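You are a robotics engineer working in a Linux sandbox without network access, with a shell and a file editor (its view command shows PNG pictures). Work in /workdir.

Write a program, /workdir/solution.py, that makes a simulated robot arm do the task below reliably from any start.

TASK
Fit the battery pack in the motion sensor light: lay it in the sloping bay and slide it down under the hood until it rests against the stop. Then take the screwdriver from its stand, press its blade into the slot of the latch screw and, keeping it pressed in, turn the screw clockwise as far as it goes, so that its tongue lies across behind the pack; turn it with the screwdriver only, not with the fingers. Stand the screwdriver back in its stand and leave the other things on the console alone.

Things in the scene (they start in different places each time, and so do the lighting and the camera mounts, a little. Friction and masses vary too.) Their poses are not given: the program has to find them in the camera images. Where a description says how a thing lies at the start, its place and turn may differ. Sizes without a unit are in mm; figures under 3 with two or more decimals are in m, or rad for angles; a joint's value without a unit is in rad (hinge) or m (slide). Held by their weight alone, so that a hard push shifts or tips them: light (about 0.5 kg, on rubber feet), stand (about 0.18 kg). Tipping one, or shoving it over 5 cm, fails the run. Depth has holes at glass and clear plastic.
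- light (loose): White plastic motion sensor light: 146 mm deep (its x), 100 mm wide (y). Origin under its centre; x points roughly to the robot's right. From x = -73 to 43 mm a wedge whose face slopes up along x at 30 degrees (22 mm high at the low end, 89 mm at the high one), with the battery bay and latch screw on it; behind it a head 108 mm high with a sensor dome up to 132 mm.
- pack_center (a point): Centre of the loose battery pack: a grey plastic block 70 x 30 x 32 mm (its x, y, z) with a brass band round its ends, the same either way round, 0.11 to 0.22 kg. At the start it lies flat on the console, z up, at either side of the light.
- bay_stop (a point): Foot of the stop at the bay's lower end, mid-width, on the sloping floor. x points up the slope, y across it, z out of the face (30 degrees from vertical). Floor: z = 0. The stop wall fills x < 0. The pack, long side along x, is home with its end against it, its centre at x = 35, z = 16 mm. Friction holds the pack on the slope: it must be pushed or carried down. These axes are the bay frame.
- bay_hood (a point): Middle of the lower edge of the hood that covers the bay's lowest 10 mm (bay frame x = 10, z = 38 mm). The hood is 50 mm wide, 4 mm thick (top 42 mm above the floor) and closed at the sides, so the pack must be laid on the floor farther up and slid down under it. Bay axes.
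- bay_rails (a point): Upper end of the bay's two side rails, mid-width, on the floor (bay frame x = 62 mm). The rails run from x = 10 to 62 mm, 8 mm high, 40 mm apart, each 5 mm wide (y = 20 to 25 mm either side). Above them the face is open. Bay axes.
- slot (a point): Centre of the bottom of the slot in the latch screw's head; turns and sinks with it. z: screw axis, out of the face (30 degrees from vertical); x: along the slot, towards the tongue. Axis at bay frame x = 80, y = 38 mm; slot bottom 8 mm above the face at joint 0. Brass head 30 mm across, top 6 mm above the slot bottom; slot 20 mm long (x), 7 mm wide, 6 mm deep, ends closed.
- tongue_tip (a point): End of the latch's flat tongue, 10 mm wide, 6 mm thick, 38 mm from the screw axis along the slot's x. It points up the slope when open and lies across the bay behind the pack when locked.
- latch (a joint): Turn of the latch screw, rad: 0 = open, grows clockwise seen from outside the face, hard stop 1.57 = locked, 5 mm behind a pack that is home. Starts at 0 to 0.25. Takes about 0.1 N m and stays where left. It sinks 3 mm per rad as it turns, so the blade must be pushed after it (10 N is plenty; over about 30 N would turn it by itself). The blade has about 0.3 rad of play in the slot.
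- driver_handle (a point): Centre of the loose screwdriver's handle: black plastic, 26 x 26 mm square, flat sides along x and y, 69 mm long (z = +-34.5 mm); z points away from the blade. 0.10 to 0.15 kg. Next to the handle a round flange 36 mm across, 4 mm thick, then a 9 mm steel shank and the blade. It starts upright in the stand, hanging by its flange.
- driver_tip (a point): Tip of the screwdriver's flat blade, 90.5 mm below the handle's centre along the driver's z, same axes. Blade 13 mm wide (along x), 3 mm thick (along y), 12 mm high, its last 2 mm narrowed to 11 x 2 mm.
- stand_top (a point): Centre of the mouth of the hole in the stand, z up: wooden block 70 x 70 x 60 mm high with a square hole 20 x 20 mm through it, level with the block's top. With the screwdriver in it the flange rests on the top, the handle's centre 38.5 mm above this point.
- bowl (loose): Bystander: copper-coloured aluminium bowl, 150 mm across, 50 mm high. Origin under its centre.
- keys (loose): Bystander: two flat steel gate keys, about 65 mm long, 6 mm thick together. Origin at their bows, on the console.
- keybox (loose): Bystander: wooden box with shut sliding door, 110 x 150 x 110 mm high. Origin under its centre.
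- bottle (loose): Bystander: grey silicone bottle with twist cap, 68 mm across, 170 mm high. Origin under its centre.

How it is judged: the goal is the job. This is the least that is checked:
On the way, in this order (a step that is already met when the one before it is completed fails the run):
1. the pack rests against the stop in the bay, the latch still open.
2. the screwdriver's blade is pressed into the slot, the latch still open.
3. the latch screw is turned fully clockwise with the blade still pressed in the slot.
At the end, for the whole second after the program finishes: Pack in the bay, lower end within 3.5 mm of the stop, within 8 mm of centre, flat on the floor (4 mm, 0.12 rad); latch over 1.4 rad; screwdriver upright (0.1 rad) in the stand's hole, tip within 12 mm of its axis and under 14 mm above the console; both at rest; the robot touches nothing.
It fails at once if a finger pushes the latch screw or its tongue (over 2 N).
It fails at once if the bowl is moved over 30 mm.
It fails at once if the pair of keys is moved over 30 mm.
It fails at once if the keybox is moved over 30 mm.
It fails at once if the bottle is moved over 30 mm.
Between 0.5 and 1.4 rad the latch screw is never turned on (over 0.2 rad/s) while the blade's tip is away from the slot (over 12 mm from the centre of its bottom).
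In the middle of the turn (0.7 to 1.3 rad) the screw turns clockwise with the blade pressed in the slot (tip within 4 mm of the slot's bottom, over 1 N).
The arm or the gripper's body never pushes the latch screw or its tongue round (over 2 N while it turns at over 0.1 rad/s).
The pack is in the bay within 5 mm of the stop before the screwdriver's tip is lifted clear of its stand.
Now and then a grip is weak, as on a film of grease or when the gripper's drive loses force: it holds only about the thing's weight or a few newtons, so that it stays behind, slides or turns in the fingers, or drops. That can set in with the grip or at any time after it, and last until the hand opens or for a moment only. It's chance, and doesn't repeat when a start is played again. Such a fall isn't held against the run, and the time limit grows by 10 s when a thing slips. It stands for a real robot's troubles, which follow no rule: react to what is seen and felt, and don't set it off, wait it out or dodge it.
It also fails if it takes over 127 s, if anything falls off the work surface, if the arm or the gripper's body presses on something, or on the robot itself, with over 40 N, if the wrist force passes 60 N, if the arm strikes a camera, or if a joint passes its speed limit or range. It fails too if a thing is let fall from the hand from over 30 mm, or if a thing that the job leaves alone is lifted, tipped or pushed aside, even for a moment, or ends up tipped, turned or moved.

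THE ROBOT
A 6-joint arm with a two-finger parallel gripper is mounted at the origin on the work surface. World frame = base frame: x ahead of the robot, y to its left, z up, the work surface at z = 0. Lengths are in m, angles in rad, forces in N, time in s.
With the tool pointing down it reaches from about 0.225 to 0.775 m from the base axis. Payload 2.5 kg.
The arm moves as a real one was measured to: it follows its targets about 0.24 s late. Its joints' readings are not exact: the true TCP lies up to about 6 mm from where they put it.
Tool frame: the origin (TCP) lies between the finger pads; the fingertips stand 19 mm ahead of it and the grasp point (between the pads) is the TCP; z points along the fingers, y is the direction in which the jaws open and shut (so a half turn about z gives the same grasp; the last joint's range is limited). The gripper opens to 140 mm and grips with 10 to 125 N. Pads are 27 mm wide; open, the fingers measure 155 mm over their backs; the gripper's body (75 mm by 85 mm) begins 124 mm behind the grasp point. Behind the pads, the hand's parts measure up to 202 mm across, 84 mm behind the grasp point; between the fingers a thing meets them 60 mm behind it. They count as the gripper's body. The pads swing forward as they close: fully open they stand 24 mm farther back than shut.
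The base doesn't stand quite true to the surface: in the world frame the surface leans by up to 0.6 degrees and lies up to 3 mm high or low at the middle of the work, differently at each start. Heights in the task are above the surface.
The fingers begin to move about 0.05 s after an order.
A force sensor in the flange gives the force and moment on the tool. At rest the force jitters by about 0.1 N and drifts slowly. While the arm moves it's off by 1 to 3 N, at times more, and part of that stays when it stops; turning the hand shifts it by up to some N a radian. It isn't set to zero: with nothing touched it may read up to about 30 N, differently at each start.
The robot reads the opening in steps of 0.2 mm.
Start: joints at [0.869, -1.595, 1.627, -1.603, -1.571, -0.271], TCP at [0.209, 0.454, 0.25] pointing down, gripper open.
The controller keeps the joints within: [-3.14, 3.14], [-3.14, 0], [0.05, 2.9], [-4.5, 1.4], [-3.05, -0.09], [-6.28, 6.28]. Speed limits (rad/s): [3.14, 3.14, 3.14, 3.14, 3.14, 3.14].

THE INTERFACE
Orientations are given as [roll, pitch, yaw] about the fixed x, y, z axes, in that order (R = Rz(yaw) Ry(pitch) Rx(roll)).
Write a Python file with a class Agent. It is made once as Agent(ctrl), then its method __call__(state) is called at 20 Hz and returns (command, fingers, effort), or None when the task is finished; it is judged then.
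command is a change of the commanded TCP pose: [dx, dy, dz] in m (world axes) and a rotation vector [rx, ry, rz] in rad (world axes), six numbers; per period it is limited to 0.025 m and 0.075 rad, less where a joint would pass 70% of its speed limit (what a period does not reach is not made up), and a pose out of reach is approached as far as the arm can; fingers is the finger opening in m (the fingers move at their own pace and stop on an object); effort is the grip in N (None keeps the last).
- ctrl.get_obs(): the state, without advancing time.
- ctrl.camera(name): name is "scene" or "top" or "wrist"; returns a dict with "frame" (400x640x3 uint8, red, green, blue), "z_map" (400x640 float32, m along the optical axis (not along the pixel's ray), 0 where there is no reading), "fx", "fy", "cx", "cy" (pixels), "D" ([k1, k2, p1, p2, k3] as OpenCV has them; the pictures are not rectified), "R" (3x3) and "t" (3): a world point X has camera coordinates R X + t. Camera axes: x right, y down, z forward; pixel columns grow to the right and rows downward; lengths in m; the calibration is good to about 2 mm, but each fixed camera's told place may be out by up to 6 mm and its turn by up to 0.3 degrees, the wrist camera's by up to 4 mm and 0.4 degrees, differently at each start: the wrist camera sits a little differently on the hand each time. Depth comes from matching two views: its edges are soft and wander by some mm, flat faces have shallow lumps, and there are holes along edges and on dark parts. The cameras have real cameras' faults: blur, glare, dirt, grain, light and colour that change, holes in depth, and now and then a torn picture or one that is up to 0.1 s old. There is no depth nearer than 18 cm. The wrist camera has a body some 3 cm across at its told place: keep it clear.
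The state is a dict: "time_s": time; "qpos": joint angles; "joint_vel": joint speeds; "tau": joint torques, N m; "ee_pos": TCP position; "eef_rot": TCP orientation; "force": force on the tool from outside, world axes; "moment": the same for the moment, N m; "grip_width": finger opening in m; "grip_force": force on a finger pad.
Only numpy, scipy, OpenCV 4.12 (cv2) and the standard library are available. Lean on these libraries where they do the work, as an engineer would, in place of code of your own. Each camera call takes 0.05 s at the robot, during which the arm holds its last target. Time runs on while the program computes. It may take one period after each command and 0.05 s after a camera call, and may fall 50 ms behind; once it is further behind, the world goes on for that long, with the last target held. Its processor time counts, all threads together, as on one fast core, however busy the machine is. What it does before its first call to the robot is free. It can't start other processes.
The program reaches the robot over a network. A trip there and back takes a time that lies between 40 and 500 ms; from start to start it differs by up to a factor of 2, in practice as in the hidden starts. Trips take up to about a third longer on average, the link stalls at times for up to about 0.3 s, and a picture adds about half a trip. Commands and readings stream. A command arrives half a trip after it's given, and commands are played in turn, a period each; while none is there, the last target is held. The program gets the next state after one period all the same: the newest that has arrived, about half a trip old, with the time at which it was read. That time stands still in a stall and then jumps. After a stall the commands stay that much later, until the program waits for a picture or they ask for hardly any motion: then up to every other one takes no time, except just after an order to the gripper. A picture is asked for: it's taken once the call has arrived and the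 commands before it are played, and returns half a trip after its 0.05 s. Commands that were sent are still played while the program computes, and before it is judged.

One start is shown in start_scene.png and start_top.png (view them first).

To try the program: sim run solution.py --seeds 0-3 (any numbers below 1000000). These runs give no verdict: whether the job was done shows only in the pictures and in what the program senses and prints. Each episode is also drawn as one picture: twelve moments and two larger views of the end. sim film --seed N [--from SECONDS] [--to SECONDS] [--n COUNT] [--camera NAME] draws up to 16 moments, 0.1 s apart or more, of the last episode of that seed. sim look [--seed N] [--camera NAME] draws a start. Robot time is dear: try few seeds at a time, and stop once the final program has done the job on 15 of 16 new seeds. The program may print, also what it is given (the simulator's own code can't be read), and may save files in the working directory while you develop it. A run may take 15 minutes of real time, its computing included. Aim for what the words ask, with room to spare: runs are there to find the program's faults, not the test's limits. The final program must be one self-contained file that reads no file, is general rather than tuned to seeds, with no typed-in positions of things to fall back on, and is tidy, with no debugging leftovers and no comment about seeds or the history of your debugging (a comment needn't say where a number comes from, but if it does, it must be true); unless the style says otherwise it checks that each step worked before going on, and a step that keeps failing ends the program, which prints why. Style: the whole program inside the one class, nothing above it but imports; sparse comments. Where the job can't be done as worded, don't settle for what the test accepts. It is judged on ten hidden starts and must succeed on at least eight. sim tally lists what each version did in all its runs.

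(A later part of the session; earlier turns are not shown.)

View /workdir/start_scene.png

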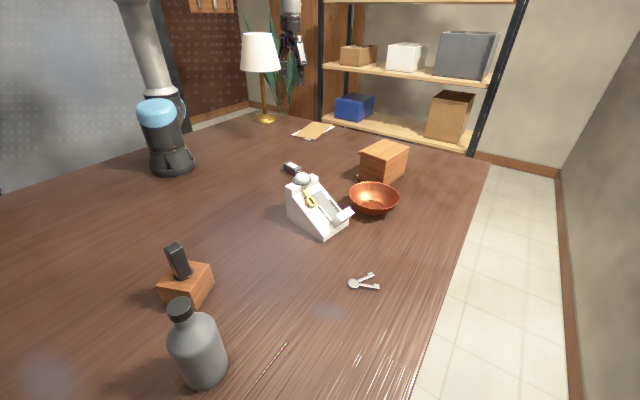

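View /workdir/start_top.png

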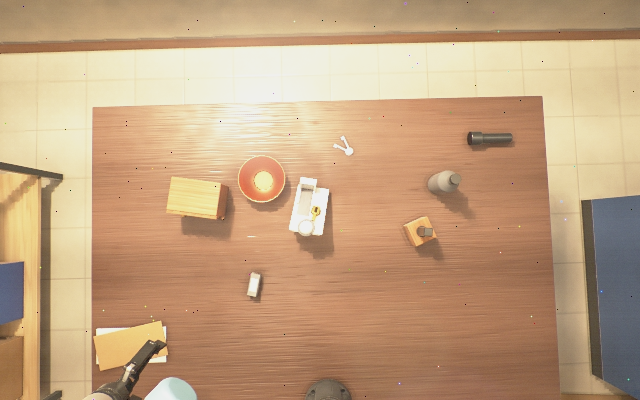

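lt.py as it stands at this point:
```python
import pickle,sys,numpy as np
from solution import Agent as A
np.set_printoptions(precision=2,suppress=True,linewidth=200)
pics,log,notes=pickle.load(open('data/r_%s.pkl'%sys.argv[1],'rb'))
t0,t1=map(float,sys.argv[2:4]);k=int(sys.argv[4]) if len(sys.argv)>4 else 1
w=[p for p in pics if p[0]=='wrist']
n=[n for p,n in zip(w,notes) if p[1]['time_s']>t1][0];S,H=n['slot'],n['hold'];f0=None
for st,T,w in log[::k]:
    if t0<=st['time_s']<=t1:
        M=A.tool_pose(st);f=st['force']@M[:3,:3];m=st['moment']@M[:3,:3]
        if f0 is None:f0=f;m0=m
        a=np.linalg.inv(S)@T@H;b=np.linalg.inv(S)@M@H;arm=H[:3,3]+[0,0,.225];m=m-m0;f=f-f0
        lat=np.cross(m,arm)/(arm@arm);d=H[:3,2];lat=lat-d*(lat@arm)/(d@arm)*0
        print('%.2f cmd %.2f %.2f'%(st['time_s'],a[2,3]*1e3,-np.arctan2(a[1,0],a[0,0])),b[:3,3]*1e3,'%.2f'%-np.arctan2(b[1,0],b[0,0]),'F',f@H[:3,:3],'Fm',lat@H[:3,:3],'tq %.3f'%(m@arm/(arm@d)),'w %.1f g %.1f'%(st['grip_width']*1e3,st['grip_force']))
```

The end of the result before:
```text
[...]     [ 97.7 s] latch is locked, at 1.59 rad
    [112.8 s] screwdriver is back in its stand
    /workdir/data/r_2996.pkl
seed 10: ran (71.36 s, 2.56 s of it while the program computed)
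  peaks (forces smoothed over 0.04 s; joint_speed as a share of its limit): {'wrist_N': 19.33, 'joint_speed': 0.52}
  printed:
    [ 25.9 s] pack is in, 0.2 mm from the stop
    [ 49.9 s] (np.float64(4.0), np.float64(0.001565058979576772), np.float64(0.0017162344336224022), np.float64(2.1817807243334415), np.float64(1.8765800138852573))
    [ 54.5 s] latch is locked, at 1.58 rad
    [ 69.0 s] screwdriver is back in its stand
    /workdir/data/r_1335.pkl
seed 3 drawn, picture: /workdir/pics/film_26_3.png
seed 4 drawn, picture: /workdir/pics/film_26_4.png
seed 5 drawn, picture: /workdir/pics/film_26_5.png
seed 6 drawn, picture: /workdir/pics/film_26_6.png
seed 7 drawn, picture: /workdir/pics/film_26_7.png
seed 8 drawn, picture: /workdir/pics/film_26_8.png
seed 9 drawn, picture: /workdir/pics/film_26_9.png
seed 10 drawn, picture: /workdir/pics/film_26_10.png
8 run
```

```bash
cd /workdir; echo s5; python3 lt.py 1803 36.5 43.5 4; echo;python3 lt.py 1803 84 88.5 4; echo s9; python3 lt.py 2996 40.5 44.5 4; echo s3; python3 lt.py 1712 38 46.5 4|tail -22; echo s4; python3 lt.py 1824 46 55.5 4
cat > hh.py <<'E'
import pickle,sys,numpy as np
np.set_printoptions(precision=2,suppress=True,linewidth=200)
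pics,log,notes=pickle.load(open('data/r_%s.pkl'%sys.argv[1],'rb'))
w=[p for p in pics if p[0]=='wrist']
for i,(p,n) in enumerate(zip(w,notes)):
    H=n.get('hold',np.eye(4));S=n.get('slot',np.eye(4))
    print(i,'%.1f'%p[1]['time_s'],'w %.1f g %.1f'%(p[1]['grip_width']*1e3,p[1]['grip_force']),'hold(before)',H[:3,3]*1e3,'%.3f'%np.arctan2(-H[0,2],-H[2,2]),'slot',S[:3,3]*1e3,n.get('latch'),'stand',n['stand'][:3,3]*1e3)
E
for r in 1803 559 1793 2996; do echo $r; python3 hh.py $r; done
```

```text
s5
36.62 cmd 11.00 -0.00 [-0.01 -0.02 13.31] -0.00 F [0. 0. 0.] Fm [0. 0. 0.] tq -0.000 w 25.5 g 48.7
36.83 cmd 11.00 -0.00 [ 0.01 -0.02 11.38] -0.00 F [-0.82  0.6   0.06] Fm [-0.05  0.13  0.01] tq -0.011 w 25.5 g 48.7
37.02 cmd 10.80 -0.00 [ 0.   -0.01 10.98] -0.00 F [-0.25  0.4  -0.19] Fm [-0.02  0.1   0.  ] tq -0.014 w 25.5 g 48.7
37.19 cmd 9.68 -0.00 [-0.   -0.01 10.91] -0.00 F [-0.69  0.38 -0.33] Fm [ 0.01  0.1  -0.  ] tq -0.013 w 25.5 g 48.7
37.41 cmd 8.36 -0.00 [-0.   -0.01 10.81] -0.00 F [-0.76  0.84 -0.34] Fm [-0.    0.14  0.  ] tq -0.022 w 25.5 g 48.7
37.62 cmd 7.37 -0.00 [ 0.   -0.02 10.57] -0.00 F [-1.09  0.69  0.02] Fm [-0.12  0.2   0.02] tq -0.014 w 25.5 g 48.7
37.83 cmd 6.71 -0.00 [-0.01 -0.01  9.92] -0.00 F [-1.46  0.05 -0.43] Fm [-0.11  0.05  0.02] tq 0.012 w 25.5 g 48.7
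38.02 cmd 5.72 -0.00 [-0.   -0.01  8.78] -0.00 F [-1.14 -0.46  0.27] Fm [-0.13 -0.03  0.02] tq 0.027 w 25.5 g 48.7
38.23 cmd 4.40 -0.00 [ 0.   -0.01  7.62] -0.00 F [-0.27  0.07  0.07] Fm [-0.    0.03  0.  ] tq -0.006 w 25.5 g 48.7
38.42 cmd 3.41 -0.00 [-0.   -0.01  6.51] -0.00 F [-1.34  0.46 -0.18] Fm [-0.12  0.03  0.02] tq 0.018 w 25.5 g 48.7
38.62 cmd 2.09 -0.00 [ 0.   -0.02  5.23] -0.00 F [-0.99  0.62 -0.31] Fm [-0.04  0.14  0.01] tq -0.016 w 25.5 g 48.7
38.81 cmd 1.10 -0.00 [-0.   -0.01  4.15] -0.00 F [-0.81  0.17 -0.63] Fm [-0.03  0.07  0.01] tq -0.008 w 25.5 g 48.7
39.02 cmd -0.22 -0.00 [ 0.   -0.02  2.9 ] -0.00 F [-1.1   0.14 -0.12] Fm [-0.03  0.03  0.01] tq -0.000 w 25.5 g 48.7
39.23 cmd -1.54 -0.00 [ 0.   -0.02  1.55] -0.00 F [-0.33 -0.17  0.66] Fm [-0.13  0.12  0.02] tq 0.000 w 25.5 g 48.7
39.42 cmd -2.86 -0.00 [ 0.   -0.02  0.27] -0.00 F [-0.49 -0.04  0.2 ] Fm [-0.02  0.04  0.  ] tq 0.000 w 25.5 g 48.7
39.61 cmd -2.48 -0.00 [-0.1  -0.   -0.64] -0.00 F [0.03 0.05 3.8 ] Fm [-0.24  0.04  0.05] tq -0.008 w 25.5 g 48.9
39.83 cmd -1.76 -0.00 [-0.41  0.02 -1.15] -0.00 F [ 0.85 -0.62 10.92] Fm [-1.25 -0.26  0.23] tq -0.002 w 25.5 g 49.7
40.02 cmd -1.76 -0.00 [-0.41  0.02 -1.22] -0.00 F [ 0.86 -0.25 11.46] Fm [-0.93 -0.24  0.17] tq -0.012 w 25.5 g 50.0
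40.23 cmd -1.76 -0.00 [-0.33 -0.02 -0.89] -0.00 F [ 0.1  -0.26  7.14] Fm [-0.93 -0.28  0.18] tq -0.007 w 25.5 g 49.5
40.42 cmd -1.76 0.07 [-0.31 -0.02 -0.93] -0.00 F [0.08 0.18 8.02] Fm [-1.11 -0.25  0.21] tq -0.016 w 25.5 g 49.5
40.62 cmd -1.77 0.21 [-0.31 -0.02 -0.94] -0.00 F [-0.27 -0.02  8.16] Fm [-1.17 -0.28  0.22] tq -0.007 w 25.5 g 49.5
40.82 cmd -1.80 0.35 [-0.31  0.06 -0.96] 0.03 F [-0.07 -0.14  7.49] Fm [-1.68 -0.47  0.32] tq 0.000 w 25.5 g 49.5
41.02 cmd -1.83 0.49 [-0.34  0.1  -0.96] 0.14 F [-2.48 -0.92  7.09] Fm [-2.6  -0.76  0.49] tq 0.085 w 25.5 g 49.5
41.22 cmd -2.24 0.63 [-0.32  0.06 -0.94] 0.27 F [-2.36 -3.81  6.69] Fm [-2.63 -1.76  0.49] tq 0.163 w 25.5 g 49.5
41.42 cmd -2.67 0.77 [-0.34 -0.05 -0.95] 0.42 F [-2.42 -5.89  8.63] Fm [-2.53 -3.14  0.47] tq 0.257 w 25.5 g 49.5
41.62 cmd -3.11 0.91 [-0.38 -0.08 -1.1 ] 0.56 F [-3.71 -7.67  8.48] Fm [-2.4  -4.47  0.45] tq 0.428 w 25.5 g 49.6
41.82 cmd -3.52 1.05 [-0.39 -0.12 -1.47] 0.69 F [-3.06 -9.32  9.27] Fm [-1.84 -5.11  0.35] tq 0.461 w 25.5 g 49.6
42.02 cmd -3.73 1.12 [-0.42 -0.15 -1.89] 0.84 F [ -3.4  -11.49   8.54] Fm [-1.16 -5.99  0.22] tq 0.512 w 25.5 g 49.6
42.22 cmd -4.00 1.08 [-0.45 -0.16 -2.34] 0.97 F [ -2.97 -13.36   9.63] Fm [-0.62 -6.53  0.12] tq 0.565 w 25.5 g 49.6
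42.42 cmd -4.88 0.97 [-0.5  -0.14 -2.66] 1.08 F [ -1.94 -15.03   9.  ] Fm [ 0.3  -6.62 -0.06] tq 0.592 w 25.5 g 49.6
42.62 cmd -5.57 0.88 [-0.56 -0.1  -2.77] 1.09 F [ -1.13 -13.45  11.21] Fm [ 0.1  -6.44 -0.02] tq 0.528 w 25.5 g 49.7
42.83 cmd -5.15 0.87 [-0.63 -0.1  -3.05] 1.02 F [ -2.07 -13.47  14.15] Fm [-1.56 -6.56  0.29] tq 0.490 w 25.5 g 50.1
43.02 cmd 1.85 0.87 [-0.8   0.06 -3.26] 0.92 F [ -2.82 -12.89  17.76] Fm [-3.16 -6.35  0.59] tq 0.432 w 25.5 g 50.4
43.23 cmd 9.45 0.87 [-0.86  0.16 -3.14] 0.88 F [ -3.49 -12.12  15.64] Fm [-3.56 -6.52  0.67] tq 0.421 w 25.5 g 50.3
43.42 cmd 11.65 0.87 [ 0.01 -0.09 -1.13] 0.87 F [ -2.33 -10.86  -1.18] Fm [ 1.28 -5.11 -0.24] tq 0.416 w 25.5 g 48.8

84.00 cmd 1.76 -0.00 [ 0.02 -0.03  4.76] -0.00 F [0. 0. 0.] Fm [0. 0. 0.] tq -0.000 w 25.5 g 48.7
84.22 cmd 0.44 -0.00 [ 0.02 -0.03  3.34] -0.00 F [-0.35 -0.02  0.4 ] Fm [-0.03  0.08  0.01] tq 0.005 w 25.5 g 48.7
84.42 cmd -0.88 -0.00 [ 0.02 -0.03  2.23] -0.00 F [-0.56  0.35  0.05] Fm [-0.05  0.09  0.01] tq 0.006 w 25.5 g 48.7
84.62 cmd -1.87 -0.00 [ 0.02 -0.03  1.  ] -0.00 F [-0.23  0.7   0.2 ] Fm [-0.02  0.16  0.  ] tq -0.012 w 25.5 g 48.7
84.79 cmd -3.19 -0.00 [ 0.02 -0.03 -0.13] -0.00 F [-0.21 -0.08  0.51] Fm [-0.12  0.05  0.02] tq 0.021 w 25.5 g 48.7
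85.01 cmd -0.72 -0.00 [-0.1 -0.1 -0.9] -0.00 F [0.48 0.39 7.82] Fm [-0.92  1.21  0.17] tq 0.027 w 25.5 g 49.4
85.12 cmd -1.84 -0.00 [-0.18 -0.15 -1.14] -0.00 F [ 0.78  0.78 11.99] Fm [-1.43  1.95  0.27] tq 0.028 w 25.5 g 49.9
85.42 cmd -1.84 -0.00 [-0.11 -0.1  -0.96] -0.00 F [0.19 0.53 7.98] Fm [-0.81  1.55  0.15] tq 0.024 w 25.5 g 49.7
85.62 cmd -1.84 -0.00 [-0.13 -0.14 -0.99] -0.00 F [0.62 0.37 8.9 ] Fm [-1.04  1.37  0.2 ] tq 0.027 w 25.5 g 49.7
85.81 cmd -1.84 0.14 [-0.14 -0.14 -1.02] -0.00 F [0.96 0.85 9.7 ] Fm [-1.09  1.39  0.2 ] tq 0.030 w 25.5 g 49.7
86.01 cmd -1.84 0.28 [-0.12 -0.09 -1.04] 0.00 F [0.64 0.4  9.35] Fm [-0.98  1.4   0.18] tq 0.025 w 25.5 g 49.7
86.11 cmd -1.87 0.42 [-0.12 -0.1  -1.01] 0.02 F [ 0.8  -0.28  7.73] Fm [-1.3   0.31  0.25] tq 0.032 w 25.5 g 49.6
86.42 cmd -2.10 0.56 [-0.19 -0.33 -1.11] 0.19 F [ 0.92 -2.25  8.07] Fm [-1.26 -0.85  0.24] tq 0.057 w 25.5 g 49.5
86.62 cmd -2.50 0.67 [-0.18 -0.38 -1.13] 0.32 F [ 3.25 -4.24  6.59] Fm [-0.27 -1.98  0.05] tq 0.042 w 25.5 g 49.5
86.82 cmd -2.75 0.74 [-0.21 -0.54 -1.2 ] 0.45 F [ 4.04 -6.38  6.88] Fm [ 0.68 -3.06 -0.13] tq 0.077 w 25.5 g 49.5
87.01 cmd -2.79 0.75 [-0.24 -0.52 -1.46] 0.58 F [ 5.73 -6.96  8.3 ] Fm [ 1.21 -2.6  -0.23] tq 0.107 w 25.5 g 49.6
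87.20 cmd -2.68 0.69 [-0.26 -0.43 -1.77] 0.67 F [ 7.72 -7.27  9.04] Fm [ 1.88 -2.01 -0.35] tq 0.024 w 25.5 g 49.7
87.40 cmd -2.46 0.57 [-0.27 -0.37 -1.99] 0.73 F [ 7.77 -6.27  9.9 ] Fm [ 1.94 -1.65 -0.37] tq 0.041 w 25.5 g 49.8
87.62 cmd -2.34 0.50 [-0.22 -0.41 -2.02] 0.71 F [ 6.   -6.58  8.74] Fm [ 1.77 -1.77 -0.33] tq 0.028 w 25.5 g 49.7
87.82 cmd -0.83 0.50 [-0.15 -0.41 -1.92] 0.63 F [ 5.71 -6.29  7.68] Fm [ 1.43 -1.92 -0.27] tq -0.005 w 25.5 g 49.6
88.02 cmd 7.67 0.50 [-0.1  -0.31 -1.84] 0.55 F [ 4.2  -5.29  5.56] Fm [ 1.31 -1.79 -0.25] tq 0.012 w 25.5 g 49.5
88.20 cmd 13.47 0.50 [ 0.01 -0.1  -1.29] 0.51 F [ 3.33 -5.71 -1.4 ] Fm [ 2.55 -1.75 -0.48] tq 0.042 w 25.5 g 48.9
88.42 cmd 17.58 0.50 [ 0.03 -0.06  4.45] 0.50 F [ 4.61 -4.37 -1.59] Fm [ 2.66 -1.18 -0.5 ] tq -0.025 w 25.5 g 48.7
s9
40.62 cmd 11.00 -1.57 [14.62  3.17 37.7 ] -1.57 F [0. 0. 0.] Fm [0. 0. 0.] tq -0.000 w 25.5 g 48.8
40.83 cmd 11.00 -1.57 [ 8.62  1.95 27.15] -1.57 F [-0.4   0.37 -1.07] Fm [ 0.09  0.02 -0.02] tq -0.016 w 25.5 g 48.8
41.04 cmd 11.00 -1.57 [ 2.74  0.64 16.19] -1.57 F [-0.1  -0.41  0.16] Fm [ 0.07  0.19 -0.01] tq 0.008 w 25.5 g 48.8
41.26 cmd 11.00 -1.57 [ 0.5   0.13 11.98] -1.57 F [-0.3   0.13 -0.8 ] Fm [ 0.1   0.04 -0.02] tq -0.010 w 25.5 g 48.8
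41.45 cmd 10.93 -1.57 [ 0.08  0.03 11.14] -1.57 F [-0.53 -0.33 -0.52] Fm [ 0.09  0.06 -0.02] tq 0.009 w 25.5 g 48.8
41.64 cmd 10.01 -1.57 [-0.02  0.   10.96] -1.57 F [-0.36 -0.37 -0.35] Fm [ 0.09  0.06 -0.02] tq 0.002 w 25.5 g 48.8
41.86 cmd 8.69 -1.57 [-0.04 -0.   10.93] -1.57 F [-0.76 -0.46 -0.41] Fm [ 0.07  0.06 -0.01] tq 0.001 w 25.5 g 48.8
42.05 cmd 7.70 -1.57 [-0.06 -0.   10.72] -1.57 F [-0.58 -0.45 -0.71] Fm [ 0.08  0.06 -0.01] tq 0.000 w 25.5 g 48.8
42.26 cmd 6.71 -1.57 [-0.05  0.    9.85] -1.57 F [-0.34 -0.55  0.21] Fm [ 0.06  0.1  -0.01] tq 0.004 w 25.5 g 48.8
42.43 cmd 5.72 -1.57 [-0.05 -0.    8.89] -1.57 F [-0.5  -0.85  0.01] Fm [ 0.08  0.09 -0.01] tq 0.010 w 25.5 g 48.8
42.65 cmd 4.40 -1.57 [-0.05  0.    7.71] -1.57 F [-0.44 -0.45 -0.21] Fm [ 0.03  0.09 -0.01] tq 0.004 w 25.5 g 48.8
42.84 cmd 3.41 -1.57 [-0.05 -0.    6.69] -1.57 F [-0.39 -0.38 -0.05] Fm [ 0.06  0.07 -0.01] tq 0.002 w 25.5 g 48.8
43.04 cmd 2.42 -1.57 [-0.05 -0.    5.67] -1.57 F [-0.28  0.27  0.43] Fm [ 0.05  0.08 -0.01] tq -0.004 w 25.5 g 48.8
43.25 cmd 1.43 -1.57 [-0.05 -0.01  4.55] -1.57 F [-0.8   0.33  1.21] Fm [-0.22 -0.11  0.04] tq -0.007 w 25.5 g 48.8
43.45 cmd 4.39 -1.57 [-0.12 -0.02  4.  ] -1.57 F [-0.08 -0.8   6.86] Fm [-1.38 -0.79  0.26] tq -0.004 w 25.5 g 49.4
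43.65 cmd 9.39 -1.57 [-0.18 -0.05  3.37] -1.57 F [ 0.54 -0.87 12.9 ] Fm [-2.73 -1.51  0.52] tq -0.003 w 25.5 g 50.2
43.83 cmd 18.29 -1.57 [-0.12 -0.12  3.51] -1.57 F [-0.23 -1.    9.01] Fm [-2.19 -1.05  0.42] tq 0.002 w 25.5 g 50.0
44.02 cmd 20.39 -1.57 [-0.08 -0.08  4.43] -1.57 F [-0.22  0.24  1.22] Fm [-0.63 -0.26  0.12] tq -0.014 w 25.5 g 49.1
44.25 cmd 33.37 -1.57 [-0.13 -0.    9.31] -1.57 F [-0.67 -0.18 -1.6 ] Fm [ 0.17  0.04 -0.03] tq 0.002 w 25.5 g 48.8
44.46 cmd 46.38 -1.57 [-0.27  0.04 16.53] -1.57 F [-0.18 -0.9  -1.3 ] Fm [ 0.11  0.02 -0.02] tq -0.003 w 25.5 g 48.8
s3
42.16 cmd -3.72 1.12 [-0.38 -0.25 -1.63] 0.73 F [ 1.57 -3.32  9.78] Fm [ 0.16 -4.37 -0.03] tq 0.127 w 25.5 g 49.7
42.38 cmd -4.14 1.26 [-0.37 -0.21 -2.08] 0.88 F [ 1.89 -2.95 10.04] Fm [ 0.78 -4.15 -0.15] tq 0.126 w 25.5 g 49.7
42.57 cmd -4.55 1.40 [-0.37 -0.17 -2.47] 1.01 F [ 1.46 -2.71 10.08] Fm [ 1.2  -3.89 -0.23] tq 0.134 w 25.5 g 49.8
42.77 cmd -4.95 1.54 [-0.37 -0.16 -2.96] 1.15 F [ 1.29 -3.57  9.6 ] Fm [ 1.74 -3.51 -0.34] tq 0.135 w 25.5 g 49.7
42.98 cmd -5.37 1.68 [-0.34 -0.12 -3.39] 1.30 F [ 1.47 -3.44  9.53] Fm [ 2.1  -3.11 -0.41] tq 0.128 w 25.5 g 49.7
43.16 cmd -5.72 1.80 [-0.3  -0.11 -3.79] 1.43 F [ 1.83 -1.66  9.78] Fm [ 2.5  -2.42 -0.48] tq 0.138 w 25.5 g 49.7
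43.36 cmd -5.91 1.87 [-0.26 -0.09 -4.24] 1.57 F [ 0.51 -2.81  8.78] Fm [ 2.77 -1.82 -0.53] tq 0.123 w 25.5 g 49.7
43.55 cmd -6.00 1.90 [-0.22 -0.05 -4.68] 1.70 F [ 1.39 -1.91  8.93] Fm [ 2.98 -1.   -0.58] tq 0.123 w 25.5 g 49.7
43.73 cmd -5.98 1.93 [-0.16 -0.03 -4.95] 1.79 F [ 1.63 -0.62 10.11] Fm [ 3.04 -0.3  -0.59] tq 0.112 w 25.5 g 49.7
43.97 cmd -5.97 1.96 [-0.09 -0.01 -5.2 ] 1.87 F [ 0.89 -1.76 10.2 ] Fm [ 3.27 -0.23 -0.63] tq 0.107 w 25.5 g 49.7
44.17 cmd -5.97 1.99 [-0.05 -0.01 -5.3 ] 1.91 F [ 2.37 -1.97  8.64] Fm [ 3.52 -0.36 -0.68] tq 0.099 w 25.5 g 49.7
44.37 cmd -5.98 2.02 [-0.05 -0.01 -5.35] 1.94 F [ 1.75 -1.93  8.56] Fm [ 3.59 -0.66 -0.69] tq 0.114 w 25.5 g 49.7
44.54 cmd -6.01 2.05 [-0.06  0.03 -5.36] 1.97 F [ 1.5  -1.41  7.56] Fm [ 3.45 -0.88 -0.67] tq 0.134 w 25.5 g 49.6
44.73 cmd -6.03 2.08 [-0.07  0.07 -5.37] 1.99 F [ 1.44 -2.86  8.18] Fm [ 3.32 -1.11 -0.64] tq 0.158 w 25.5 g 49.6
44.93 cmd -6.06 2.11 [-0.08  0.12 -5.38] 2.02 F [ 0.46 -2.63  7.79] Fm [ 3.06 -1.36 -0.59] tq 0.177 w 25.5 g 49.6
45.15 cmd -6.09 2.14 [-0.09  0.16 -5.4 ] 2.06 F [ 0.94 -3.89  7.23] Fm [ 2.84 -1.76 -0.55] tq 0.190 w 25.5 g 49.6
45.37 cmd -6.12 2.17 [-0.1   0.22 -5.42] 2.09 F [ 1.6  -3.01  7.94] Fm [ 2.71 -1.96 -0.52] tq 0.232 w 25.5 g 49.6
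45.54 cmd -6.12 2.18 [-0.09  0.2  -5.44] 2.12 F [ 0.7  -3.46  8.39] Fm [ 2.83 -1.73 -0.55] tq 0.239 w 25.5 g 49.6
45.76 cmd -6.00 2.12 [-0.08  0.15 -5.46] 2.15 F [ 1.51 -2.8   8.77] Fm [ 3.08 -1.43 -0.6 ] tq 0.258 w 25.5 g 49.6
45.96 cmd -5.76 2.00 [-0.1   0.2  -5.48] 2.17 F [ 1.06 -3.53  8.91] Fm [ 2.85 -1.63 -0.55] tq 0.274 w 25.5 g 49.6
46.17 cmd -5.63 1.93 [-0.15  0.17 -5.49] 2.16 F [ 1.01 -2.6   7.72] Fm [ 2.77 -1.41 -0.54] tq 0.230 w 25.5 g 49.6
46.37 cmd -4.12 1.93 [-0.18  0.1  -5.4 ] 2.08 F [ 1.04 -2.82  7.02] Fm [ 2.45 -1.74 -0.47] tq 0.141 w 25.5 g 49.5
s4
46.11 cmd 23.86 -1.57 [-0.06 -0.06 39.75] -1.57 F [0. 0. 0.] Fm [0. 0. 0.] tq -0.000 w 25.5 g 48.9
46.33 cmd 12.15 -1.57 [-0.12 -0.05 39.06] -1.57 F [ 0.22 -0.03  0.64] Fm [-0.05 -0.02  0.01] tq 0.006 w 25.5 g 48.9
46.54 cmd 11.00 -1.57 [-0.3  -0.05 31.73] -1.57 F [-0.55  0.65  0.25] Fm [-0.09  0.09  0.02] tq -0.013 w 25.5 g 48.9
46.74 cmd 11.00 -1.57 [-0.23 -0.02 19.82] -1.57 F [-1.26 -1.41 -0.95] Fm [-0.03 -0.04  0.01] tq 0.001 w 25.5 g 48.9
46.92 cmd 11.00 -1.57 [-0.08  0.   13.46] -1.57 F [-0.35  0.45 -1.07] Fm [ 0.01  0.05 -0.  ] tq -0.006 w 25.5 g 48.9
47.14 cmd 11.00 -1.57 [-0.05  0.   11.37] -1.57 F [0.79 0.88 0.13] Fm [ 0.03  0.15 -0.01] tq -0.007 w 25.5 g 48.9
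47.31 cmd 10.60 -1.57 [-0.05  0.01 11.01] -1.57 F [ 0.71  0.97 -0.08] Fm [ 0.06  0.15 -0.01] tq -0.007 w 25.5 g 48.9
47.53 cmd 9.35 -1.57 [-0.05  0.01 10.9 ] -1.57 F [0.91 0.91 0.05] Fm [ 0.05  0.12 -0.01] tq 0.005 w 25.5 g 48.9
47.74 cmd 8.03 -1.57 [-0.06  0.01 10.8 ] -1.57 F [0.74 1.33 0.02] Fm [ 0.05  0.11 -0.01] tq -0.010 w 25.5 g 48.9
47.94 cmd 7.04 -1.57 [-0.06  0.01 10.11] -1.57 F [-0.51  0.74  0.09] Fm [-0.05  0.11  0.01] tq -0.008 w 25.5 g 48.9
48.14 cmd 6.05 -1.57 [-0.06  0.02  8.95] -1.57 F [ 0.3   0.73 -0.96] Fm [ 0.03  0.12 -0.01] tq -0.010 w 25.5 g 48.9
48.34 cmd 4.73 -1.57 [-0.05  0.02  7.69] -1.57 F [-0.87  0.61 -0.76] Fm [-0.05  0.1   0.01] tq -0.014 w 25.5 g 48.9
48.55 cmd 3.41 -1.57 [-0.05  0.02  6.72] -1.57 F [-1.03  1.01  0.07] Fm [-0.1   0.12  0.02] tq -0.018 w 25.5 g 48.9
48.74 cmd 2.42 -1.57 [-0.05  0.01  5.63] -1.57 F [-0.89  0.75 -0.45] Fm [-0.1   0.1   0.02] tq -0.016 w 25.5 g 48.9
48.93 cmd 1.10 -1.57 [-0.05  0.02  4.41] -1.57 F [-1.4   0.58 -0.05] Fm [-0.1   0.06  0.02] tq -0.017 w 25.5 g 48.9
49.15 cmd 0.11 -1.57 [-0.05  0.02  3.21] -1.57 F [-0.83  0.03 -0.08] Fm [-0.08  0.06  0.02] tq -0.018 w 25.5 g 48.9
49.34 cmd -1.21 -1.57 [-0.05  0.01  2.03] -1.57 F [-1.01  0.87 -0.03] Fm [-0.09  0.1   0.02] tq -0.016 w 25.5 g 48.9
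49.52 cmd -2.20 -1.57 [-0.05  0.01  1.08] -1.57 F [-1.24  1.32  0.72] Fm [-0.16  0.11  0.03] tq -0.017 w 25.5 g 48.9
49.71 cmd -3.19 -1.57 [-0.06  0.01 -0.07] -1.57 F [-0.69  0.42  0.56] Fm [-0.13  0.04  0.02] tq -0.009 w 25.5 g 48.9
49.93 cmd -3.97 -1.57 [-0.06  0.   -1.29] -1.57 F [-0.3   0.01  2.6 ] Fm [-0.48 -0.28  0.09] tq -0.005 w 25.5 g 49.0
50.14 cmd -1.39 -1.57 [-0.16 -0.06 -1.72] -1.57 F [ 0.88 -0.36 10.14] Fm [-1.6  -1.72  0.3 ] tq 0.003 w 25.5 g 49.9
50.34 cmd -2.52 -1.57 [-0.23 -0.09 -2.05] -1.57 F [ 1.32 -1.4  15.39] Fm [-2.45 -2.76  0.46] tq 0.012 w 25.5 g 50.5
50.53 cmd -2.52 -1.57 [-0.13 -0.05 -1.67] -1.57 F [ 0.2  -0.17  7.8 ] Fm [-1.35 -1.74  0.25] tq -0.005 w 25.5 g 49.8
50.75 cmd -2.52 -1.54 [-0.15 -0.07 -1.68] -1.57 F [ 0.16 -0.03  8.23] Fm [-1.53 -1.5   0.29] tq -0.002 w 25.5 g 49.8
50.94 cmd -2.52 -1.40 [-0.15 -0.07 -1.71] -1.57 F [ 0.3  -0.03  8.75] Fm [-1.61 -1.52  0.3 ] tq -0.009 w 25.5 g 49.8
51.15 cmd -2.51 -1.26 [-0.17 -0.06 -1.75] -1.56 F [-0.07 -0.36  9.97] Fm [-1.78 -2.12  0.33] tq -0.007 w 25.5 g 49.8
51.33 cmd -2.52 -1.12 [-0.41 -0.08 -1.75] -1.50 F [-0.54 -0.21  9.07] Fm [-2.58 -0.09  0.48] tq 0.001 w 25.5 g 49.8
51.53 cmd -2.81 -0.98 [-0.42 -0.03 -1.69] -1.37 F [-0.77  0.46  8.51] Fm [-3.06 -0.03  0.57] tq 0.003 w 25.5 g 49.7
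51.73 cmd -3.24 -0.84 [-0.41 -0.23 -1.64] -1.23 F [-2.22  0.55  8.58] Fm [-5.4  -0.48  1.01] tq 0.009 w 25.5 g 49.7
51.94 cmd -3.65 -0.70 [-0.41 -0.39 -1.63] -1.09 F [-2.87 -1.96  9.98] Fm [-6.86 -1.59  1.28] tq 0.082 w 25.5 g 49.8
52.14 cmd -4.06 -0.56 [-0.43 -0.36 -1.87] -0.95 F [-2.48 -2.45  9.53] Fm [-6.93 -2.15  1.3 ] tq 0.124 w 25.5 g 49.8
52.35 cmd -4.47 -0.42 [-0.44 -0.32 -2.25] -0.80 F [-1.77 -1.75  9.49] Fm [-6.91 -2.6   1.29] tq 0.132 w 25.5 g 49.8
52.54 cmd -4.87 -0.28 [-0.45 -0.28 -2.6 ] -0.67 F [-1.28 -1.64 10.41] Fm [-6.94 -3.12  1.3 ] tq 0.149 w 25.5 g 49.8
52.74 cmd -5.25 -0.14 [-0.47 -0.23 -2.92] -0.53 F [-1.28 -2.56 10.84] Fm [-6.91 -3.68  1.29] tq 0.162 w 25.5 g 49.9
52.92 cmd -5.62 0.00 [-0.46 -0.19 -3.23] -0.41 F [-1.51 -2.42 10.47] Fm [-6.68 -4.08  1.25] tq 0.173 w 25.5 g 49.9
53.13 cmd -5.97 0.14 [-0.45 -0.15 -3.62] -0.26 F [-0.27 -3.01 11.29] Fm [-6.31 -4.54  1.18] tq 0.187 w 25.5 g 49.9
53.34 cmd -6.16 0.22 [-0.41 -0.1  -4.04] -0.11 F [ 0.57 -1.91 11.19] Fm [-5.61 -4.79  1.05] tq 0.199 w 25.5 g 49.9
53.53 cmd -6.23 0.26 [-0.39 -0.06 -4.39] 0.02 F [ 2.21 -1.97 12.13] Fm [-5.02 -4.92  0.94] tq 0.229 w 25.5 g 50.0
53.73 cmd -6.18 0.29 [-0.38 -0.04 -4.7 ] 0.14 F [ 2.   -2.97 11.01] Fm [-4.34 -4.92  0.81] tq 0.245 w 25.5 g 50.1
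53.92 cmd -6.12 0.32 [-0.39 -0.01 -4.88] 0.21 F [ 2.18 -1.86 11.89] Fm [-3.94 -4.88  0.74] tq 0.227 w 25.5 g 50.1
54.14 cmd -6.09 0.35 [-0.37  0.   -5.  ] 0.26 F [ 3.02 -1.19 10.57] Fm [-3.58 -4.99  0.67] tq 0.243 w 25.5 g 50.0
54.33 cmd -6.06 0.38 [-0.36  0.01 -5.03] 0.30 F [ 2.31 -1.83 10.11] Fm [-3.57 -5.25  0.67] tq 0.249 w 25.5 g 50.0
54.53 cmd -6.03 0.41 [-0.35  0.01 -5.02] 0.33 F [ 2.46 -1.99  9.93] Fm [-3.47 -5.47  0.65] tq 0.285 w 25.5 g 49.9
54.73 cmd -6.01 0.43 [-0.34  0.02 -5.01] 0.36 F [ 3.5  -1.93  9.86] Fm [-3.4  -5.33  0.64] tq 0.302 w 25.5 g 49.9
54.95 cmd -5.97 0.42 [-0.33  0.02 -5.  ] 0.39 F [ 3.63 -1.03 10.44] Fm [-3.31 -5.32  0.62] tq 0.325 w 25.5 g 49.9
55.13 cmd -5.77 0.31 [-0.32  0.02 -4.99] 0.42 F [ 2.96 -2.78  9.55] Fm [-3.19 -5.53  0.6 ] tq 0.358 w 25.5 g 49.9
55.33 cmd -5.56 0.21 [-0.36 -0.01 -4.98] 0.43 F [ 2.67 -2.02  9.79] Fm [-3.33 -5.6   0.62] tq 0.362 w 25.5 g 49.9
1803
0 4.2 w 140.0 g 0.0 hold(before) [0. 0. 0.] -3.142 slot [0. 0. 0.] None stand [ 391.68 -166.24   55.28]
1 7.8 w 70.0 g 0.0 hold(before) [0. 0. 0.] -3.142 slot [576.64 -95.09  77.02] 0.13726431794869387 stand [ 391.68 -166.24   55.28]
2 12.0 w 27.3 g 51.3 hold(before) [ 1.8 -0.  18. ] 0.262 slot [576.64 -95.09  77.02] 0.13726431794869387 stand [ 391.68 -166.24   55.28]
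3 15.8 w 27.3 g 51.3 hold(before) [ 2.69 -0.   17.93] 0.259 slot [576.64 -95.09  77.02] 0.13726431794869387 stand [ 391.68 -166.24   55.28]
4 24.1 w 99.9 g 0.0 hold(before) [ 2.65 -0.   17.88] 0.261 slot [576.64 -95.09  77.02] 0.13726431794869387 stand [ 391.68 -166.24   55.28]
5 27.0 w 70.0 g 0.0 hold(before) [ 2.65 -0.   17.88] 0.261 slot [576.59 -94.95  77.21] 0.14195534002246019 stand [ 391.68 -166.24   55.28]
6 32.3 w 25.5 g 48.7 hold(before) [23.2  -0.   78.52] 0.262 slot [576.59 -94.95  77.21] 0.14195534002246019 stand [ 393.67 -169.29   61.09]
7 35.5 w 25.5 g 48.7 hold(before) [23.84 -0.   78.96] 0.264 slot [576.59 -94.95  77.21] 0.14195534002246019 stand [ 393.67 -169.29   61.09]
8 46.1 w 25.5 g 48.8 hold(before) [23.61 -0.   78.95] 0.263 slot [576.59 -94.95  77.21] 0.14195534002246019 stand [ 393.67 -169.29   61.09]
9 48.4 w 25.5 g 48.8 hold(before) [23.74 -0.   78.9 ] 0.264 slot [575.95 -95.19  75.63] 0.727411965232501 stand [ 393.67 -169.29   61.09]
10 58.9 w 25.5 g 48.8 hold(before) [23.84 -0.   78.95] 0.266 slot [575.95 -95.19  75.63] 0.727411965232501 stand [ 393.67 -169.29   61.09]
11 62.7 w 25.5 g 48.8 hold(before) [23.68 -0.   78.98] 0.263 slot [574.9  -95.04  74.19] 1.3056314297478422 stand [ 393.67 -169.29   61.09]
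12 71.9 w 70.0 g 0.0 hold(before) [23.83 -0.   78.86] 0.265 slot [574.9  -95.04  74.19] 1.3056314297478422 stand [ 393.67 -169.29   61.09]
13 77.4 w 25.5 g 48.7 hold(before) [23.2  -0.   78.52] 0.262 slot [574.9  -95.04  74.19] 1.3056314297478422 stand [ 393.31 -169.31   61.08]
14 81.1 w 25.5 g 48.7 hold(before) [23.68 -0.   79.08] 0.263 slot [574.9  -95.04  74.19] 1.3056314297478422 stand [ 393.31 -169.31   61.08]
15 91.5 w 25.5 g 48.7 hold(before) [23.66 -0.   79.03] 0.264 slot [574.9  -95.04  74.19] 1.3056314297478422 stand [ 393.31 -169.31   61.08]
16 95.3 w 25.5 g 48.7 hold(before) [23.66 -0.   79.03] 0.264 slot [574.53 -94.87  73.73] 1.5338994422213075 stand [ 393.31 -169.31   61.08]
17 104.8 w 70.0 g 0.0 hold(before) [23.43 -0.   78.96] 0.261 slot [574.53 -94.87  73.73] 1.5338994422213075 stand [ 393.31 -169.31   61.08]
559
0 4.5 w 140.0 g 0.0 hold(before) [0. 0. 0.] -3.142 slot [0. 0. 0.] None stand [ 585.94 -204.53   67.8 ]
1 8.2 w 70.0 g 0.0 hold(before) [0. 0. 0.] -3.142 slot [622.16  49.46  81.29] 0.06835842190782639 stand [ 585.94 -204.53   67.8 ]
2 13.1 w 27.3 g 51.6 hold(before) [ 1.8 -0.  18. ] 0.262 slot [622.16  49.46  81.29] 0.06835842190782639 stand [ 585.94 -204.53   67.8 ]
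3 17.0 w 27.3 g 51.5 hold(before) [ 2.57 -0.   17.52] 0.258 slot [622.16  49.46  81.29] 0.06835842190782639 stand [ 585.94 -204.53   67.8 ]
4 26.6 w 99.9 g 0.0 hold(before) [ 2.58 -0.   17.51] 0.260 slot [622.16  49.46  81.29] 0.06835842190782639 stand [ 585.94 -204.53   67.8 ]
5 29.9 w 70.0 g 0.0 hold(before) [ 2.58 -0.   17.51] 0.260 slot [622.53  49.7   81.28] 0.055294468498989786 stand [ 585.94 -204.53   67.8 ]
6 35.9 w 25.1 g 54.2 hold(before) [23.2  -0.   78.52] 0.262 slot [622.53  49.7   81.28] 0.055294468498989786 stand [ 589.61 -205.61   66.24]
7 38.8 w 25.1 g 54.2 hold(before) [24.73 -0.   83.72] 0.258 slot [622.53  49.7   81.28] 0.055294468498989786 stand [ 589.61 -205.61   66.24]
8 49.0 w 70.0 g 0.0 hold(before) [24.89 -0.   83.52] 0.261 slot [622.53  49.7   81.28] 0.055294468498989786 stand [ 589.61 -205.61   66.24]
9 54.8 w 25.8 g 15.0 hold(before) [23.2  -0.   78.52] 0.262 slot [622.53  49.7   81.28] 0.055294468498989786 stand [ 590.32 -205.13   66.34]
10 58.4 w 25.3 g 54.1 hold(before) [22.89 -0.   79.01] 0.261 slot [622.53  49.7   81.28] 0.055294468498989786 stand [ 590.32 -205.13   66.34]
11 74.2 w 25.3 g 54.2 hold(before) [19.63 -0.   81.09] 0.232 slot [622.53  49.7   81.28] 0.055294468498989786 stand [ 590.32 -205.13   66.34]
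12 78.2 w 25.3 g 54.2 hold(before) [19.63 -0.   81.09] 0.232 slot [620.13  48.91  77.29] 1.5743340324431239 stand [ 590.32 -205.13   66.34]
13 88.4 w 70.0 g 0.0 hold(before) [19.8  -0.   81.04] 0.234 slot [620.13  48.91  77.29] 1.5743340324431239 stand [ 590.32 -205.13   66.34]
1793
0 4.4 w 140.0 g 0.0 hold(before) [0. 0. 0.] -3.142 slot [0. 0. 0.] None stand [ 397.76 -277.43   63.95]
1 7.4 w 70.0 g 0.0 hold(before) [0. 0. 0.] -3.142 slot [505.03 -19.4   78.39] 0.16547692953591694 stand [ 397.76 -277.43   63.95]
2 11.9 w 26.8 g 55.9 hold(before) [ 1.8 -0.  18. ] 0.262 slot [505.03 -19.4   78.39] 0.16547692953591694 stand [ 397.76 -277.43   63.95]
3 17.6 w 70.0 g 0.0 hold(before) [ 4.18 -0.   21.7 ] 0.262 slot [505.03 -19.4   78.39] 0.16547692953591694 stand [ 397.76 -277.43   63.95]
4 22.1 w 27.3 g 52.2 hold(before) [ 1.8 -0.  18. ] 0.262 slot [505.03 -19.4   78.39] 0.16547692953591694 stand [ 397.76 -277.43   63.95]
5 25.5 w 27.3 g 52.2 hold(before) [ 2.37 -0.   17.37] 0.262 slot [505.03 -19.4   78.39] 0.16547692953591694 stand [ 397.76 -277.43   63.95]
6 35.0 w 99.9 g 0.0 hold(before) [ 2.25 -0.   17.23] 0.262 slot [505.03 -19.4   78.39] 0.16547692953591694 stand [ 397.76 -277.43   63.95]
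7 38.4 w 70.0 g 0.0 hold(before) [ 2.25 -0.   17.23] 0.262 slot [505.28 -19.37  78.53] 0.15559276661799407 stand [ 397.76 -277.43   63.95]
8 44.4 w 25.3 g 48.7 hold(before) [23.2  -0.   78.52] 0.262 slot [505.28 -19.37  78.53] 0.15559276661799407 stand [ 397.95 -278.4    64.06]
9 48.0 w 25.3 g 48.8 hold(before) [23.51 -0.   79.26] 0.265 slot [505.28 -19.37  78.53] 0.15559276661799407 stand [ 397.95 -278.4    64.06]
10 62.4 w 25.3 g 49.2 hold(before) [23.76 -0.   79.12] 0.267 slot [505.28 -19.37  78.53] 0.15559276661799407 stand [ 397.95 -278.4    64.06]
11 66.4 w 25.3 g 49.2 hold(before) [23.76 -0.   79.12] 0.267 slot [503.18 -19.83  74.72] 1.582230938205973 stand [ 397.95 -278.4    64.06]
12 76.5 w 70.0 g 0.0 hold(before) [23.41 -0.   79.13] 0.264 slot [503.18 -19.83  74.72] 1.582230938205973 stand [ 397.95 -278.4    64.06]
2996
0 4.6 w 140.0 g 0.0 hold(before) [0. 0. 0.] -3.142 slot [0. 0. 0.] None stand [ 511.74 -328.92   63.3 ]
1 7.8 w 70.0 g 0.0 hold(before) [0. 0. 0.] -3.142 slot [612.11 -45.64  78.68] 0.18090823551871493 stand [ 511.74 -328.92   63.3 ]
2 12.4 w 27.3 g 51.4 hold(before) [ 1.8 -0.  18. ] 0.262 slot [612.11 -45.64  78.68] 0.18090823551871493 stand [ 511.74 -328.92   63.3 ]
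3 16.0 w 27.3 g 51.3 hold(before) [ 1.95 -0.   19.26] 0.259 slot [612.11 -45.64  78.68] 0.18090823551871493 stand [ 511.74 -328.92   63.3 ]
4 25.8 w 99.9 g 0.0 hold(before) [ 1.87 -0.   19.21] 0.259 slot [612.11 -45.64  78.68] 0.18090823551871493 stand [ 511.74 -328.92   63.3 ]
5 29.3 w 70.0 g 0.0 hold(before) [ 1.87 -0.   19.21] 0.259 slot [612.44 -45.59  78.69] 0.18547068385345541 stand [ 511.74 -328.92   63.3 ]
6 35.3 w 25.5 g 48.8 hold(before) [23.2  -0.   78.52] 0.262 slot [612.44 -45.59  78.69] 0.18547068385345541 stand [ 507.69 -335.65   65.52]
7 39.9 w 25.5 g 48.8 hold(before) [23.55 -0.   79.25] 0.263 slot [612.44 -45.59  78.69] 0.18547068385345541 stand [ 507.69 -335.65   65.52]
8 47.2 w 25.5 g 48.8 hold(before) [23.96 -0.   79.11] 0.267 slot [612.44 -45.59  78.69] 0.18547068385345541 stand [ 507.69 -335.65   65.52]
9 50.6 w 25.5 g 48.8 hold(before) [23.37 -0.   79.28] 0.262 slot [612.38 -45.79  78.73] 0.17999868416765905 stand [ 507.69 -335.65   65.52]
10 58.2 w 25.5 g 48.8 hold(before) [23.38 -0.   79.18] 0.261 slot [612.38 -45.79  78.73] 0.17999868416765905 stand [ 507.69 -335.65   65.52]
11 62.6 w 25.5 g 48.8 hold(before) [23.45 -0.   79.27] 0.263 slot [612.44 -45.87  78.71] 0.172619795009945 stand [ 507.69 -335.65   65.52]
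12 73.4 w 70.0 g 0.0 hold(before) [23.6  -0.   79.17] 0.263 slot [612.44 -45.87  78.71] 0.172619795009945 stand [ 507.69 -335.65   65.52]
13 79.3 w 25.3 g 48.8 hold(before) [23.2  -0.   78.52] 0.262 slot [612.44 -45.87  78.71] 0.172619795009945 stand [ 507.67 -335.53   65.51]
14 83.1 w 25.3 g 48.7 hold(before) [23.07 -0.   79.57] 0.260 slot [612.44 -45.87  78.71] 0.172619795009945 stand [ 507.67 -335.53   65.51]
15 98.3 w 25.3 g 48.9 hold(before) [23.16 -0.   79.6 ] 0.262 slot [612.44 -45.87  78.71] 0.172619795009945 stand [ 507.67 -335.53   65.51]
16 102.5 w 25.3 g 48.8 hold(before) [23.16 -0.   79.6 ] 0.262 slot [609.04 -47.    75.17] 1.5859956238197013 stand [ 507.67 -335.53   65.51]
17 113.3 w 70.0 g 0.0 hold(before) [23.03 -0.   79.61] 0.259 slot [609.04 -47.    75.17] 1.5859956238197013 stand [ 507.67 -335.53   65.51]
```

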